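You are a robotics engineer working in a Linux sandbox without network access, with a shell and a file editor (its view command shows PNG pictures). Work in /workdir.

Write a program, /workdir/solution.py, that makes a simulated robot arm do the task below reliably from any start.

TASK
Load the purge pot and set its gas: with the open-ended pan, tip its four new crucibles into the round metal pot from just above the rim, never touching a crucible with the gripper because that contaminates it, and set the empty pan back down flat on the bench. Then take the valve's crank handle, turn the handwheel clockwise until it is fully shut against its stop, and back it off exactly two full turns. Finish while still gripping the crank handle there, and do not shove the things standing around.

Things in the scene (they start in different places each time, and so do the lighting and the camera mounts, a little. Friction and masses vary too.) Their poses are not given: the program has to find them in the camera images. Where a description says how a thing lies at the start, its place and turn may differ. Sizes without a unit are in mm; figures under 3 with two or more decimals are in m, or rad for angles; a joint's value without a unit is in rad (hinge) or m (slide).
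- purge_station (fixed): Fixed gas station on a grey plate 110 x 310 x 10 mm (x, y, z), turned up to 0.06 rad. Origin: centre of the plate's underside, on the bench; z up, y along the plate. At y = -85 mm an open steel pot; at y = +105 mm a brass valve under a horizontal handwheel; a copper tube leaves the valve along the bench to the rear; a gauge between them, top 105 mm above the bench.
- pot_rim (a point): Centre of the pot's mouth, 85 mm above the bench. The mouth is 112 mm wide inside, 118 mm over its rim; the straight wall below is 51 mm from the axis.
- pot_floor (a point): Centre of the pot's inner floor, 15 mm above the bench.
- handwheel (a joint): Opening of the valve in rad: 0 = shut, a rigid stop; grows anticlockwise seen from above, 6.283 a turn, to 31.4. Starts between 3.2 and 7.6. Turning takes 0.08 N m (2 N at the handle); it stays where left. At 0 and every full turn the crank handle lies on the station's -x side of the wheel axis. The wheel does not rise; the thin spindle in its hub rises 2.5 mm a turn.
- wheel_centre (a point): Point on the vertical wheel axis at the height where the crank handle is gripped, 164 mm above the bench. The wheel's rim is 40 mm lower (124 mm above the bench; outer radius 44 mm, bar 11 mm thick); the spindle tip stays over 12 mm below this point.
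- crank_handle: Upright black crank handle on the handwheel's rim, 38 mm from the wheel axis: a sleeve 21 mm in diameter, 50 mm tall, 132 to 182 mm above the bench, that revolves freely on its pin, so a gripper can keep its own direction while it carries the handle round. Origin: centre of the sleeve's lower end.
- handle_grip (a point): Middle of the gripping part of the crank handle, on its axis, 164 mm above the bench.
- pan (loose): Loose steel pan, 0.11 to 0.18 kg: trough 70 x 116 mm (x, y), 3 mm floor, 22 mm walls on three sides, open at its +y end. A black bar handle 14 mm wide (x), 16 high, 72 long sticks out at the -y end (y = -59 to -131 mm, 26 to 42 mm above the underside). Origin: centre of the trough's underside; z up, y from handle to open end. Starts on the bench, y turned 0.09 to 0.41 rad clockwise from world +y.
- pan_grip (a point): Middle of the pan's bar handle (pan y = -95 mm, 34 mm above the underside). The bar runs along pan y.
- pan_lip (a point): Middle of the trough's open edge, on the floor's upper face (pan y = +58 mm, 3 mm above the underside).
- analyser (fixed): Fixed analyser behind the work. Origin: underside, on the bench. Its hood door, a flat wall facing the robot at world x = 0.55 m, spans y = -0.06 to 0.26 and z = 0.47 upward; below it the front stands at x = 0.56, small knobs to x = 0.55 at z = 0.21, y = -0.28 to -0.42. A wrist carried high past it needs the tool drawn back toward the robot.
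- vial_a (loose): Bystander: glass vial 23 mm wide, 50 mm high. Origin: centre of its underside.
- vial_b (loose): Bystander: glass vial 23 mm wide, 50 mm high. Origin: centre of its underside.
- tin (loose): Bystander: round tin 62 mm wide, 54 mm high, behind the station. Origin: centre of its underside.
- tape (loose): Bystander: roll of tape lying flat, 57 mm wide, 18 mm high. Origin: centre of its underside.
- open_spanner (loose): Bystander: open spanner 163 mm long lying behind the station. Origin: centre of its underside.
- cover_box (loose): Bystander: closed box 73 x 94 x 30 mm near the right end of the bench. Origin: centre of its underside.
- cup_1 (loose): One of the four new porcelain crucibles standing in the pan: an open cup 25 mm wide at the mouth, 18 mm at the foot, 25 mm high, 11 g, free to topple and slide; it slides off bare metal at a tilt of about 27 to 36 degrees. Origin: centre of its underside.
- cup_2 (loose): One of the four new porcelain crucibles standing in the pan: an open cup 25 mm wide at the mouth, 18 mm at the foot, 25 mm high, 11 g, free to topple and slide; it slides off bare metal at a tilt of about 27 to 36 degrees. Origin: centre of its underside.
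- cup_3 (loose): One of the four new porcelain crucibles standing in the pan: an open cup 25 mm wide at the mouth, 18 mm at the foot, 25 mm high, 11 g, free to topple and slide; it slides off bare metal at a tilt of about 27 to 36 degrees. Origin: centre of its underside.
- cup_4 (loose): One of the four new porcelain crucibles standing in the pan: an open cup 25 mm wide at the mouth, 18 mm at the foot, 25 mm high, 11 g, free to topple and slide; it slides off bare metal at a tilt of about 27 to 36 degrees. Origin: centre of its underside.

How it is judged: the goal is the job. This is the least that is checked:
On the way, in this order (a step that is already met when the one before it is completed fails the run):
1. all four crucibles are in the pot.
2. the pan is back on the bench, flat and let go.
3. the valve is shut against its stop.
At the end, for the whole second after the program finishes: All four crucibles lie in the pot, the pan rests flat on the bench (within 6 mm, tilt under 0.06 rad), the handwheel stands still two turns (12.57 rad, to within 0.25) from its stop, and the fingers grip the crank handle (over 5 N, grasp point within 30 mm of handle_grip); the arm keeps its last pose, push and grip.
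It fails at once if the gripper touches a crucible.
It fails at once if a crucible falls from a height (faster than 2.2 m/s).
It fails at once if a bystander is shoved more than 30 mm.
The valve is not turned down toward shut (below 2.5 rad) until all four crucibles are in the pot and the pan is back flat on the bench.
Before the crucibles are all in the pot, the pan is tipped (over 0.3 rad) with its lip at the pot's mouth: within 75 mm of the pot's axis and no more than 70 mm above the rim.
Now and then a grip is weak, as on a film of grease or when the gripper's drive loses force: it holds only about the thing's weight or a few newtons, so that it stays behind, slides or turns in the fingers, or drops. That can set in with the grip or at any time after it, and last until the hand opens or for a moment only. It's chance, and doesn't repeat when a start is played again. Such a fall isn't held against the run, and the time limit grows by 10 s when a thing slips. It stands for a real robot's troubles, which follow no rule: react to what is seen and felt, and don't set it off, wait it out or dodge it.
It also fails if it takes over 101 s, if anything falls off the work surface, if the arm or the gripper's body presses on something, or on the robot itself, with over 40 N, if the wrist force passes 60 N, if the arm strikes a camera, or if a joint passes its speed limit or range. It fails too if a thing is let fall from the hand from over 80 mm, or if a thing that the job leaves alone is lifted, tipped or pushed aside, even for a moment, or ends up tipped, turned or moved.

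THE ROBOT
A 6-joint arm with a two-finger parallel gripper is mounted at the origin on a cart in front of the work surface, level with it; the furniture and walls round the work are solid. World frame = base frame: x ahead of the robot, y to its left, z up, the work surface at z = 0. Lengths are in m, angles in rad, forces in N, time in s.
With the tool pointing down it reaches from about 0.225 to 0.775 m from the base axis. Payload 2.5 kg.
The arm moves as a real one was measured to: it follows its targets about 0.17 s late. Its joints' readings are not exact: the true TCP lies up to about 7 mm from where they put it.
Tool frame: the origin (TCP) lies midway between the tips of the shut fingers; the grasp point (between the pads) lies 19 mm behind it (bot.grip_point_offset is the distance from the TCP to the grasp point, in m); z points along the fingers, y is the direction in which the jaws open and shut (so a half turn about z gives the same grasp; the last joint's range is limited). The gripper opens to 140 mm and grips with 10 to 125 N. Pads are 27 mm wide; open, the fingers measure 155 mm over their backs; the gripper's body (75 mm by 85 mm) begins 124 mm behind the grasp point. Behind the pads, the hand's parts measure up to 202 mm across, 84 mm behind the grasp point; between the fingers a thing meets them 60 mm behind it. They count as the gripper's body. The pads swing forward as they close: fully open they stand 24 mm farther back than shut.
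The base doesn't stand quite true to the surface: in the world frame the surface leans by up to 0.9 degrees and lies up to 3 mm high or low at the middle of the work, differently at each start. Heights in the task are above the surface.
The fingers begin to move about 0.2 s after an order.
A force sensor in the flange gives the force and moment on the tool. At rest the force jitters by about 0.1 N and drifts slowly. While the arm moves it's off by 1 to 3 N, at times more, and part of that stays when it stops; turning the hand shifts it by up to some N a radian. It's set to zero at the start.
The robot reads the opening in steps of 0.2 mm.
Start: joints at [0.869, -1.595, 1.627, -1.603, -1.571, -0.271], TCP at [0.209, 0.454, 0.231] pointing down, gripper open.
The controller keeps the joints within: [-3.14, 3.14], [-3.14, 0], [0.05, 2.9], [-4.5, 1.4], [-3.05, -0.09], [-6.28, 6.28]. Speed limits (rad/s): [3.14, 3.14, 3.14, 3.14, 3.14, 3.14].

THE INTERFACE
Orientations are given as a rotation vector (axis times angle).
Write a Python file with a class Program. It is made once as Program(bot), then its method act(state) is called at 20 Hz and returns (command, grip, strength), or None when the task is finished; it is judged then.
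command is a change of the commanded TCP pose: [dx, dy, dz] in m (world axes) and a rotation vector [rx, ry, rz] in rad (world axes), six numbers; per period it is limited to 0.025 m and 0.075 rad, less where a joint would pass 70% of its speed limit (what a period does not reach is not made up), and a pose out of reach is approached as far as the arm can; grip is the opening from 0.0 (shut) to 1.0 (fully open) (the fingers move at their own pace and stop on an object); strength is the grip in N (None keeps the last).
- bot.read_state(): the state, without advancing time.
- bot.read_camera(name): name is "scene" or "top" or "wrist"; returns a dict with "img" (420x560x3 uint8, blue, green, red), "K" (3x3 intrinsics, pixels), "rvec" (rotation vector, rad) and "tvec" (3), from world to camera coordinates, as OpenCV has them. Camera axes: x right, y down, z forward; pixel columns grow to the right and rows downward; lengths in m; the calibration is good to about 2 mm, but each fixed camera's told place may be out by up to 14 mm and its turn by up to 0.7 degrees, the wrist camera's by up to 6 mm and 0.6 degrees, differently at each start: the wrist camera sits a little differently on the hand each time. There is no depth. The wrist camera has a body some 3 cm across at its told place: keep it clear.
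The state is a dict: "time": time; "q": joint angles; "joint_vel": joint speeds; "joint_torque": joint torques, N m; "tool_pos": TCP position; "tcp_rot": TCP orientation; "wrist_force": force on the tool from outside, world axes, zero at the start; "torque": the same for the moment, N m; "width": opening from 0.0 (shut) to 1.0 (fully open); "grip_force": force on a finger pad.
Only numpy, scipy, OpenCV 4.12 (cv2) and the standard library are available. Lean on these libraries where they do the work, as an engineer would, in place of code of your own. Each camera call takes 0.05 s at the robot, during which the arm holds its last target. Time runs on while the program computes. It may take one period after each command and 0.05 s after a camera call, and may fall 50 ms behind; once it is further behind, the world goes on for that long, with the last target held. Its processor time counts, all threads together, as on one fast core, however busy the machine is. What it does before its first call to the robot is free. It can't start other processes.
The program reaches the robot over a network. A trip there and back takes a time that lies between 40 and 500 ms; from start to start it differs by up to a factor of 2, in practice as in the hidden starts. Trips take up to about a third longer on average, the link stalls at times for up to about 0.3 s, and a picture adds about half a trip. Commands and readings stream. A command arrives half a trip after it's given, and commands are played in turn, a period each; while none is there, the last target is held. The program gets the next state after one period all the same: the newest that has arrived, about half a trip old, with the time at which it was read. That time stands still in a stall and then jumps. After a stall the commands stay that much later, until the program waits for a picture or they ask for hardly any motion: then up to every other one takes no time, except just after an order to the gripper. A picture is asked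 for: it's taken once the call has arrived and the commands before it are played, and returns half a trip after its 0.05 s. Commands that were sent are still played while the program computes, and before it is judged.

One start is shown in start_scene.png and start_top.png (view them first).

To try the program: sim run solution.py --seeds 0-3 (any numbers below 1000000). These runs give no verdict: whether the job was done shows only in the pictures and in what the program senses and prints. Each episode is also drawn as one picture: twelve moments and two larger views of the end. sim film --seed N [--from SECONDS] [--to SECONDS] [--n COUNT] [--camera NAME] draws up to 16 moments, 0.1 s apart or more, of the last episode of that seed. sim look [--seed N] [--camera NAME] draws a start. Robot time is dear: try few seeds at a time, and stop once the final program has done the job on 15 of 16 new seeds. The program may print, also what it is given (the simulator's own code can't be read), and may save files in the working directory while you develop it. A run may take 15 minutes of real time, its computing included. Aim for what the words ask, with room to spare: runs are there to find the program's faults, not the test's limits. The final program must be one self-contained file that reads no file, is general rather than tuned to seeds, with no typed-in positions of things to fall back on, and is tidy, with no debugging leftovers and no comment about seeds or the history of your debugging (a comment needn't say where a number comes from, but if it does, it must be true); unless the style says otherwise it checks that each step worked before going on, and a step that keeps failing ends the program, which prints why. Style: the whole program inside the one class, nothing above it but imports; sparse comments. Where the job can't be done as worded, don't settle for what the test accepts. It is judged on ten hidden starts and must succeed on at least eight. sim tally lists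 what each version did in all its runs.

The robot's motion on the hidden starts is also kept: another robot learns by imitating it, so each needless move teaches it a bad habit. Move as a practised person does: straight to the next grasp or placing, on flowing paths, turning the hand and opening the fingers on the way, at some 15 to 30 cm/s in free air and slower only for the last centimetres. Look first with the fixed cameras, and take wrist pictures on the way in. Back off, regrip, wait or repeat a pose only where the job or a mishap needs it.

View /workdir/start_scene.png

View /workdir/start_top.png

```bash
cd /workdir; ls -la; sim --help; sim run --help; sim film --help; sim look --help; nproc; python3 -c "import cv2,scipy,numpy;print(cv2.__version__,scipy.__version__,numpy.__version__)"; pip list 2>/dev/null
```

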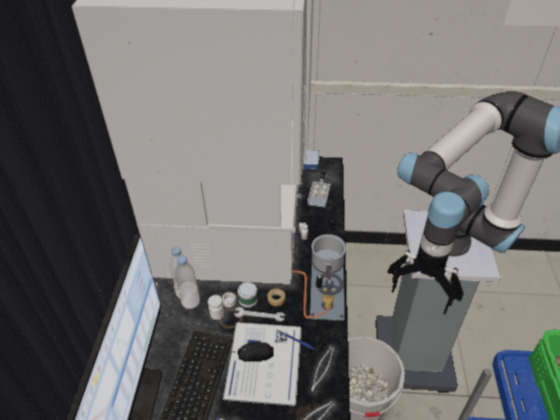

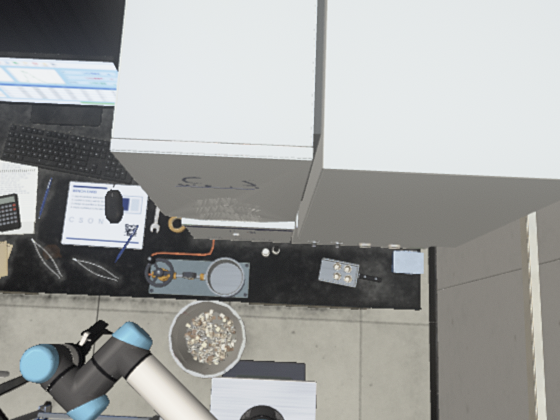

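```text
total 600
drwxr-xr-x  3 agent agent   4096 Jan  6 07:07 .
drwxr-xr-x 23 root  root    4096 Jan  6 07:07 ..
drwxr-xr-x  2 agent agent   4096 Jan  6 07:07 pics
-rw-r--r--  1 agent agent 307429 Jan  1  1970 start_scene.png
-rw-r--r--  1 agent agent 288119 Jan  1  1970 start_top.png
usage: sim [-h] {run,look,film,tally} ...

positional arguments:
  {run,look,film,tally}

options:
  -h, --help            show this help message and exit
usage: sim run [-h] [--seeds SEEDS] [--film] program

positional arguments:
  program

options:
  -h, --help     show this help message and exit
  --seeds SEEDS
  --film
usage: sim film [-h] [--seed SEED] [--from START] [--to STOP] [--n N]
                [--camera CAMERA]

options:
  -h, --help       show this help message and exit
  --seed SEED
  --from START
  --to STOP
  --n N
  --camera CAMERA
usage: sim look [-h] [--seed SEED] [--camera CAMERA]

options:
  -h, --help       show this help message and exit
  --seed SEED
  --camera CAMERA
4
4.12.0 1.16.1 2.3.5
```

```bash
cd /workdir; python3 -c "
import cv2
a=cv2.imread('start_top.png');cv2.imwrite('pics/z_top.png',cv2.resize(a[220:320,130:440],None,fx=5,fy=5,interpolation=cv2.INTER_CUBIC))
a=cv2.imread('start_scene.png');cv2.imwrite('pics/z_sc.png',cv2.resize(a[140:340,250:380],None,fx=5,fy=5,interpolation=cv2.INTER_CUBIC))"; sim look --seed 1 --camera wrist; sim look --seed 1; ls pics
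```

View /workdir/pics/z_top.png

View /workdir/pics/z_sc.png

```text
picture: /workdir/pics/look_1.png
picture: /workdir/pics/look_2.png
look_1.png
look_2.png
z_sc.png
z_top.png
```

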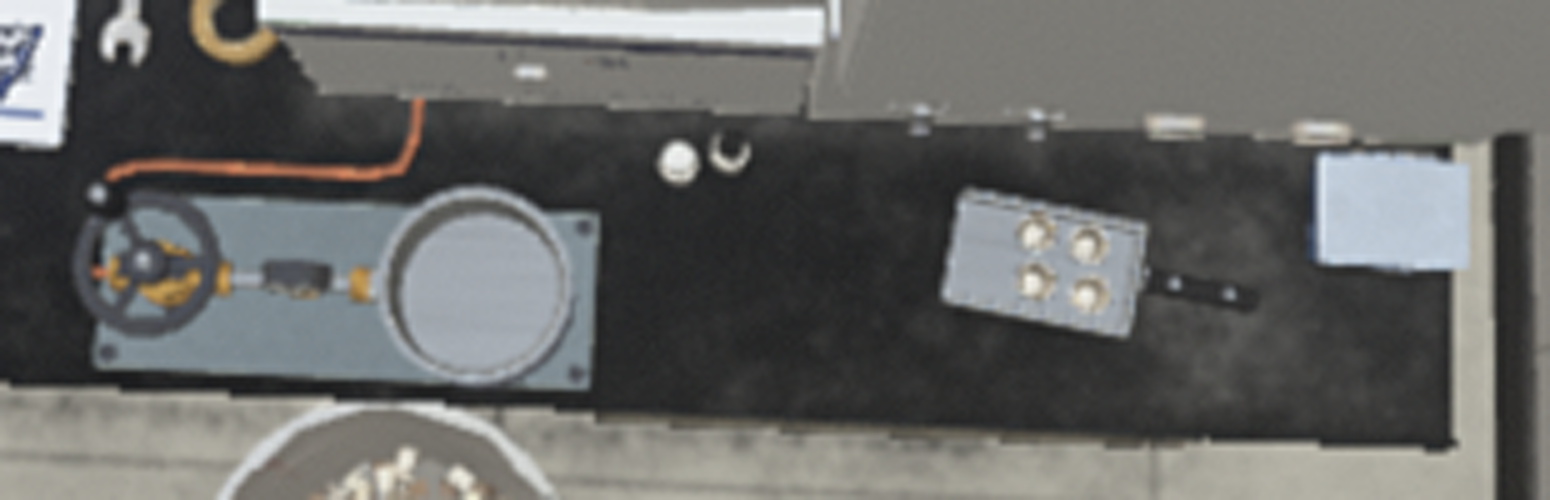

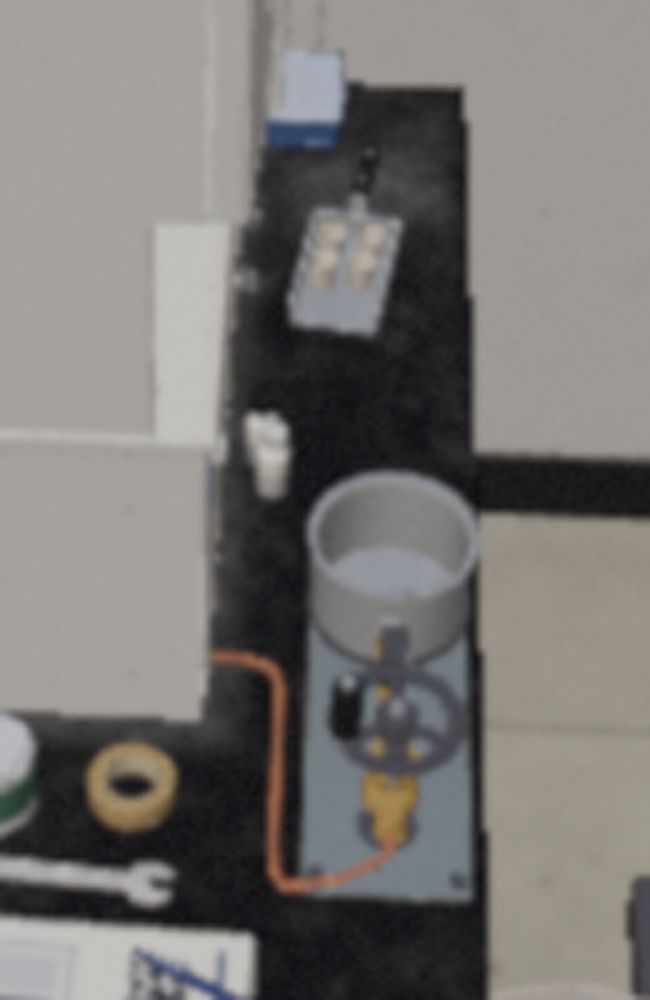

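View /workdir/pics/look_1.png

View /workdir/pics/look_2.png

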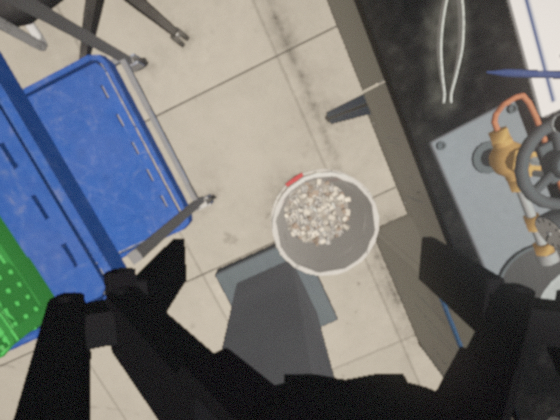

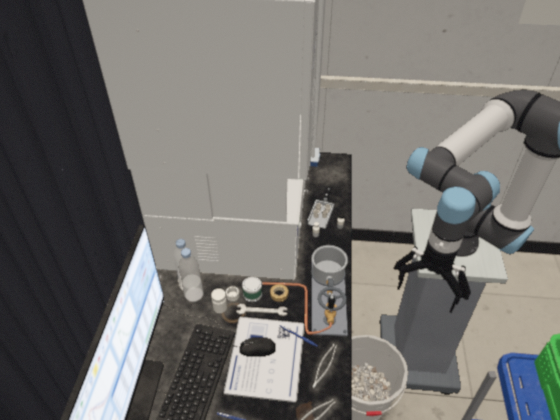

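```bash
cd /workdir; mkdir -p d; cat > probe0.py <<'E'
import numpy as np, pickle, time, os
class Program:
    def __init__(s,bot):
        s.bot=bot
        st=bot.read_state()
        d={n:bot.read_camera(n) for n in ('top','scene','wrist')}
        d['st']=st; d['st2']=bot.read_state()
        k=len([f for f in os.listdir('/workdir/d') if f.startswith('s0_')])
        pickle.dump(d,open('/workdir/d/s0_%d_%d.pkl'%(k,int(time.time()*1e3)%100000),'wb'))
        print(k,st,d['st2']['time'],bot.grip_point_offset,[a for a in dir(bot) if a[0]!='_'])
        for n in ('top','scene','wrist'): print(n,d[n]['K'].ravel(),d[n]['rvec'],d[n]['tvec'],d[n].keys())
    def act(s,st): return None
E
sim run probe0.py --seeds 0-7; ls d pics
```

```text
seed 0: ran (2.06 s)
  peaks (forces smoothed over 0.04 s; joint_speed as a share of its limit): {'wrist_N': 0.02, 'joint_speed': 0.0}
  printed:
    3 {'time': 0.0, 'q': array([ 0.868692, -1.5945  ,  1.627212, -1.6035  , -1.5708  , -0.27132 ]), 'joint_vel': array([ 0.00076802, -0.0004897 , -0.00205018, -0.00055896, -0.00178683,
           -0.00080461]), 'joint_torque': array([-1.75392504e-02, -2.30014057e+01, -2.36596279e+01, -2.62728434e+00,
           -1.09740376e-02,  8.66905562e-03]), 'tool_pos': array([0.20879749, 0.45432141, 0.23119296]), 'tcp_rot': array([ 2.64489473e+00,  1.69531673e+00, -1.08026964e-05]), 'wrist_force': array([0., 0., 0.]), 'torque': array([-5.09248747e-05, -7.16529256e-04,  4.33435999e-04]), 'grip_force': 0.0, 'width': 1.0003499999999999} 0.6917 0.0188 ['MotionError', 'grip_point_offset', 'read_camera', 'read_state']
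    top [569.02408328   0.         265.17626034   0.         569.02408328
     215.19487386   0.           0.           1.        ] [ 2.10109662 -2.12091614  0.2083278 ] [0.03128753 0.6486882  1.69049383] dict_keys(['img', 'K', 'rvec', 'tvec'])
    scene [521.40387541   0.         279.55412368   0.         521.40387541
     211.59124326   0.           0.           1.        ] [ 0.07269493 -2.87346046  1.18433063] [0.58939848 0.09706397 1.89484274] dict_keys(['img', 'K', 'rvec', 'tvec'])
    wrist [348.69976365   0.         272.28175773   0.         348.69976365
     211.85681895   0.           0.           1.        ] [-2.87447462  0.62819675  0.06194614] [0.0208953  0.46221426 0.55818259] dict_keys(['img', 'K', 'rvec', 'tvec'])
seed 1: ran (2.04 s)
  peaks (forces smoothed over 0.04 s; joint_speed as a share of its limit): {'wrist_N': 0.03, 'joint_speed': 0.0}
  printed:
    0 {'time': 0.0, 'q': array([ 0.868704, -1.5945  ,  1.6272  , -1.603512, -1.5708  , -0.271296]), 'joint_vel': array([-0.00037738,  0.00035471, -0.00177588,  0.00027666,  0.00136275,
            0.00136772]), 'joint_torque': array([-3.32749094e-01, -2.23914807e+01, -2.36901862e+01, -2.65298331e+00,
            6.70085745e-03,  2.02041529e-02]), 'tool_pos': array([0.20879747, 0.45433033, 0.23120006]), 'tcp_rot': array([-2.64490899e+00, -1.69530349e+00, -2.52271882e-05]), 'wrist_force': array([0., 0., 0.]), 'torque': array([0.00830498, 0.00553634, 0.00312941]), 'grip_force': 0.0, 'width': 1.0003499999999999} 0.6667 0.0188 ['MotionError', 'grip_point_offset', 'read_camera', 'read_state']
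    top [569.02408328   0.         265.17626034   0.         569.02408328
     215.19487386   0.           0.           1.        ] [ 2.10970406 -2.1502735   0.18324199] [0.03489583 0.60626201 1.69803796] dict_keys(['img', 'K', 'rvec', 'tvec'])
    scene [521.40387541   0.         279.55412368   0.         521.40387541
     211.59124326   0.           0.           1.        ] [ 0.14906892 -2.87018318  1.19064291] [0.65569723 0.09800715 1.89261761] dict_keys(['img', 'K', 'rvec', 'tvec'])
    wrist [348.69976365   0.         272.28175773   0.         348.69976365
     211.85681895   0.           0.           1.        ] [-2.87447462  0.62819685  0.06194619] [0.02090436 0.46221571 0.55818072] dict_keys(['img', 'K', 'rvec', 'tvec'])
seed 2: ran (1.98 s)
  peaks (forces smoothed over 0.04 s; joint_speed as a share of its limit): {'wrist_N': 0.02, 'joint_speed': 0.0}
  printed:
    2 {'time': 0.0, 'q': array([ 0.868716, -1.594488,  1.627212, -1.6035  , -1.570812, -0.271284]), 'joint_vel': array([-0.00044446, -0.00065536,  0.00129638,  0.00138699,  0.00137775,
           -0.00146483]), 'joint_torque': array([ 6.09582838e-02, -2.31955848e+01, -2.36506721e+01, -2.62115294e+00,
           -7.13134063e-03, -1.54937631e-02]), 'tool_pos': array([0.20879026, 0.45432438, 0.23118718]), 'tcp_rot': array([ 2.64489227e+00,  1.69529277e+00, -2.32697886e-05]), 'wrist_force': array([0., 0., 0.]), 'torque': array([-0.00012749,  0.00120653,  0.00090984]), 'grip_force': 0.0, 'width': 1.0003499999999999} 0.6167 0.0188 ['MotionError', 'grip_point_offset', 'read_camera', 'read_state']
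    top [569.02408328   0.         265.17626034   0.         569.02408328
     215.19487386   0.           0.           1.        ] [ 2.07398472 -2.13453289  0.20017926] [0.03572561 0.63724969 1.71477852] dict_keys(['img', 'K', 'rvec', 'tvec'])
    scene [521.40387541   0.         279.55412368   0.         521.40387541
     211.59124326   0.           0.           1.        ] [ 0.1378503  -2.87230475  1.16984037] [0.61289528 0.09936404 1.88630095] dict_keys(['img', 'K', 'rvec', 'tvec'])
    wrist [348.69976365   0.         272.28175773   0.         348.69976365
     211.85681895   0.           0.           1.        ] [-2.87447462  0.62819663  0.06194613] [0.02090289 0.46221225 0.55818307] dict_keys(['img', 'K', 'rvec', 'tvec'])
seed 3: ran (1.85 s)
  peaks (forces smoothed over 0.04 s; joint_speed as a share of its limit): {'wrist_N': 0.02, 'joint_speed': 0.0}
  printed:
    1 {'time': 0.0, 'q': array([ 0.868704, -1.5945  ,  1.6272  , -1.6035  , -1.570776, -0.271296]), 'joint_vel': array([-0.00072796,  0.00086398,  0.00029812,  0.00093065, -0.00024291,
           -0.00040707]), 'joint_torque': array([ 3.99070601e-01, -2.33683087e+01, -2.36450466e+01, -2.59017698e+00,
            2.83587719e-02, -3.05045868e-03]), 'tool_pos': array([0.2087885 , 0.45433251, 0.23119886]), 'tcp_rot': array([-2.64489265e+00, -1.69529301e+00,  3.88181439e-06]), 'wrist_force': array([0., 0., 0.]), 'torque': array([-0.00653805,  0.00102404,  0.00498412]), 'grip_force': 0.0, 'width': 1.0003499999999999} 0.5083 0.0188 ['MotionError', 'grip_point_offset', 'read_camera', 'read_state']
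    top [569.02408328   0.         265.17626034   0.         569.02408328
     215.19487386   0.           0.           1.        ] [ 2.09891107 -2.12494289  0.21528368] [0.01269412 0.62495668 1.7050202 ] dict_keys(['img', 'K', 'rvec', 'tvec'])
    scene [521.40387541   0.         279.55412368   0.         521.40387541
     211.59124326   0.           0.           1.        ] [ 0.15168759 -2.85472967  1.19599437] [0.62425005 0.12099029 1.89058698] dict_keys(['img', 'K', 'rvec', 'tvec'])
    wrist [348.69976365   0.         272.28175773   0.         348.69976365
     211.85681895   0.           0.           1.        ] [-2.87447469  0.62819666  0.06194624] [0.02089672 0.46221651 0.55818104] dict_keys(['img', 'K', 'rvec', 'tvec'])
seed 4: ran (1.83 s)
  peaks (forces smoothed over 0.04 s; joint_speed as a share of its limit): {'wrist_N': 0.03, 'joint_speed': 0.0}
  printed:
    4 {'time': 0.0, 'q': array([ 0.868704, -1.594488,  1.627212, -1.603488, -1.5708  , -0.271296]), 'joint_vel': array([-0.0001716 ,  0.00044127, -0.00146149,  0.00024113, -0.00068238,
            0.00077347]), 'joint_torque': array([-2.33712811e-01, -2.24701942e+01, -2.37041147e+01, -2.64590576e+00,
           -2.70212542e-02, -1.18538056e-02]), 'tool_pos': array([0.2087899 , 0.45432139, 0.23118598]), 'tcp_rot': array([ 2.64489895e+00,  1.69529705e+00, -4.68320996e-05]), 'wrist_force': array([0., 0., 0.]), 'torque': array([ 0.0011598 , -0.00216921,  0.01015084]), 'grip_force': 0.0, 'width': 1.0003499999999999} 0.4833 0.0188 ['MotionError', 'grip_point_offset', 'read_camera', 'read_state']
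    top [569.02408328   0.         265.17626034   0.         569.02408328
     215.19487386   0.           0.           1.        ] [ 2.04373588 -2.19047654  0.21201747] [0.05396807 0.64154846 1.6786518 ] dict_keys(['img', 'K', 'rvec', 'tvec'])
    scene [521.40387541   0.         279.55412368   0.         521.40387541
     211.59124326   0.           0.           1.        ] [ 0.15493165 -2.87403973  1.20791111] [0.62453217 0.13149058 1.92597163] dict_keys(['img', 'K', 'rvec', 'tvec'])
    wrist [348.69976365   0.         272.28175773   0.         348.69976365
     211.85681895   0.           0.           1.        ] [-2.87447473  0.62819672  0.06194612] [0.02090903 0.46221605 0.55818003] dict_keys(['img', 'K', 'rvec', 'tvec'])
seed 5: ran (1.78 s)
  peaks (forces smoothed over 0.04 s; joint_speed as a share of its limit): {'wrist_N': 0.03, 'joint_speed': 0.0}
  printed:
    5 {'time': 0.0, 'q': array([ 0.868704, -1.5945  ,  1.6272  , -1.603512, -1.570788, -0.27132 ]), 'joint_vel': array([ 0.00045213,  0.00189408, -0.00077762, -0.00116547,  0.00017683,
            0.00012745]), 'joint_torque': array([-2.92425397e-02, -2.32522609e+01, -2.36763545e+01, -2.60220683e+00,
           -3.99122015e-02,  1.00439388e-02]), 'tool_pos': array([0.20879432, 0.45433299, 0.23120006]), 'tcp_rot': array([-2.64487899e+00, -1.69532904e+00, -1.96802732e-05]), 'wrist_force': array([0., 0., 0.]), 'torque': array([-0.00976908, -0.00343589, -0.00083344]), 'grip_force': 0.0, 'width': 1.0003499999999999} 0.45 0.0188 ['MotionError', 'grip_point_offset', 'read_camera', 'read_state']
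    top [569.02408328   0.         265.17626034   0.         569.02408328
     215.19487386   0.           0.           1.        ] [ 2.06081922 -2.14626881  0.21134549] [0.03449007 0.6355536  1.70328719] dict_keys(['img', 'K', 'rvec', 'tvec'])
    scene [521.40387541   0.         279.55412368   0.         521.40387541
     211.59124326   0.           0.           1.        ] [ 0.14309576 -2.84863019  1.20370202] [0.65125092 0.13615043 1.89438506] dict_keys(['img', 'K', 'rvec', 'tvec'])
    wrist [348.69976365   0.         272.28175773   0.         348.69976365
     211.85681895   0.           0.           1.        ] [-2.87447475  0.62819683  0.06194612] [0.02089665 0.46221203 0.55818394] dict_keys(['img', 'K', 'rvec', 'tvec'])
seed 6: ran (1.96 s)
  peaks (forces smoothed over 0.04 s; joint_speed as a share of its limit): {'wrist_N': 0.03, 'joint_speed': 0.0}
  printed:
    6 {'time': 0.0, 'q': array([ 0.868692, -1.594512,  1.6272  , -1.6035  , -1.570812, -0.271284]), 'joint_vel': array([-1.08352388e-03,  1.52664417e-03,  1.76463547e-05, -7.75946460e-04,
           -5.33987800e-04,  4.63959621e-04]), 'joint_torque': array([-3.06536617e-01, -2.25905967e+01, -2.36928592e+01, -2.62049217e+00,
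            3.79025960e-03,  9.66730326e-03]), 'tool_pos': array([0.20880288, 0.45432138, 0.23120464]), 'tcp_rot': array([2.64492153e+00, 1.69526675e+00, 3.07741776e-05]), 'wrist_force': array([0., 0., 0.]), 'torque': array([ 0.0012083 , -0.00653762,  0.00450793]), 'grip_force': 0.0, 'width': 1.0003499999999999} 0.6 0.0188 ['MotionError', 'grip_point_offset', 'read_camera', 'read_state']
    top [569.02408328   0.         265.17626034   0.         569.02408328
     215.19487386   0.           0.           1.        ] [ 2.15093257 -2.09182448  0.20247967] [-0.01536789  0.6227151   1.72237802] dict_keys(['img', 'K', 'rvec', 'tvec'])
    scene [521.40387541   0.         279.55412368   0.         521.40387541
     211.59124326   0.           0.           1.        ] [ 0.11076743 -2.85912903  1.19438454] [0.6571633  0.11107322 1.92491751] dict_keys(['img', 'K', 'rvec', 'tvec'])
    wrist [348.69976365   0.         272.28175773   0.         348.69976365
     211.85681895   0.           0.           1.        ] [-2.87447461  0.6281967   0.06194631] [0.02090241 0.46221681 0.55818016] dict_keys(['img', 'K', 'rvec', 'tvec'])
seed 7: ran (1.95 s)
  peaks (forces smoothed over 0.04 s; joint_speed as a share of its limit): {'wrist_N': 0.02, 'joint_speed': 0.0}
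  printed:
    7 {'time': 0.0, 'q': array([ 0.868692, -1.594488,  1.6272  , -1.603524, -1.570788, -0.271308]), 'joint_vel': array([-9.00908852e-04,  1.23236327e-04,  4.02184820e-05,  2.18862427e-04,
            1.01225656e-03, -8.44210258e-04]), 'joint_torque': array([ 1.74514281e-01, -2.33682597e+01, -2.36568906e+01, -2.56334328e+00,
           -1.97913200e-02, -3.01543923e-02]), 'tool_pos': array([0.20880296, 0.45433426, 0.23119548]), 'tcp_rot': array([-2.64489934e+00, -1.69529730e+00, -1.96802732e-05]), 'wrist_force': array([0., 0., 0.]), 'torque': array([ 0.00770409, -0.00268532, -0.00711322]), 'grip_force': 0.0, 'width': 1.0003499999999999} 0.5917 0.0188 ['MotionError', 'grip_point_offset', 'read_camera', 'read_state']
    top [569.02408328   0.         265.17626034   0.         569.02408328
     215.19487386   0.           0.           1.        ] [ 2.10622697 -2.12750308  0.22771161] [-0.00418576  0.62503437  1.67766524] dict_keys(['img', 'K', 'rvec', 'tvec'])
    scene [521.40387541   0.         279.55412368   0.         521.40387541
     211.59124326   0.           0.           1.        ] [ 0.12789742 -2.84921991  1.19689223] [0.61430189 0.12916471 1.88081063] dict_keys(['img', 'K', 'rvec', 'tvec'])
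    wrist [348.69976365   0.         272.28175773   0.         348.69976365
     211.85681895   0.           0.           1.        ] [-2.87447457  0.62819677  0.06194626] [0.0209159  0.46222181 0.55817573] dict_keys(['img', 'K', 'rvec', 'tvec'])
8 run
d:
s0_0_26598.pkl
s0_1_27593.pkl
s0_2_27633.pkl
s0_3_28121.pkl
s0_4_33301.pkl
s0_5_33329.pkl
s0_6_33372.pkl
s0_7_34675.pkl

pics:
look_1.png
look_2.png
z_sc.png
z_top.png
```

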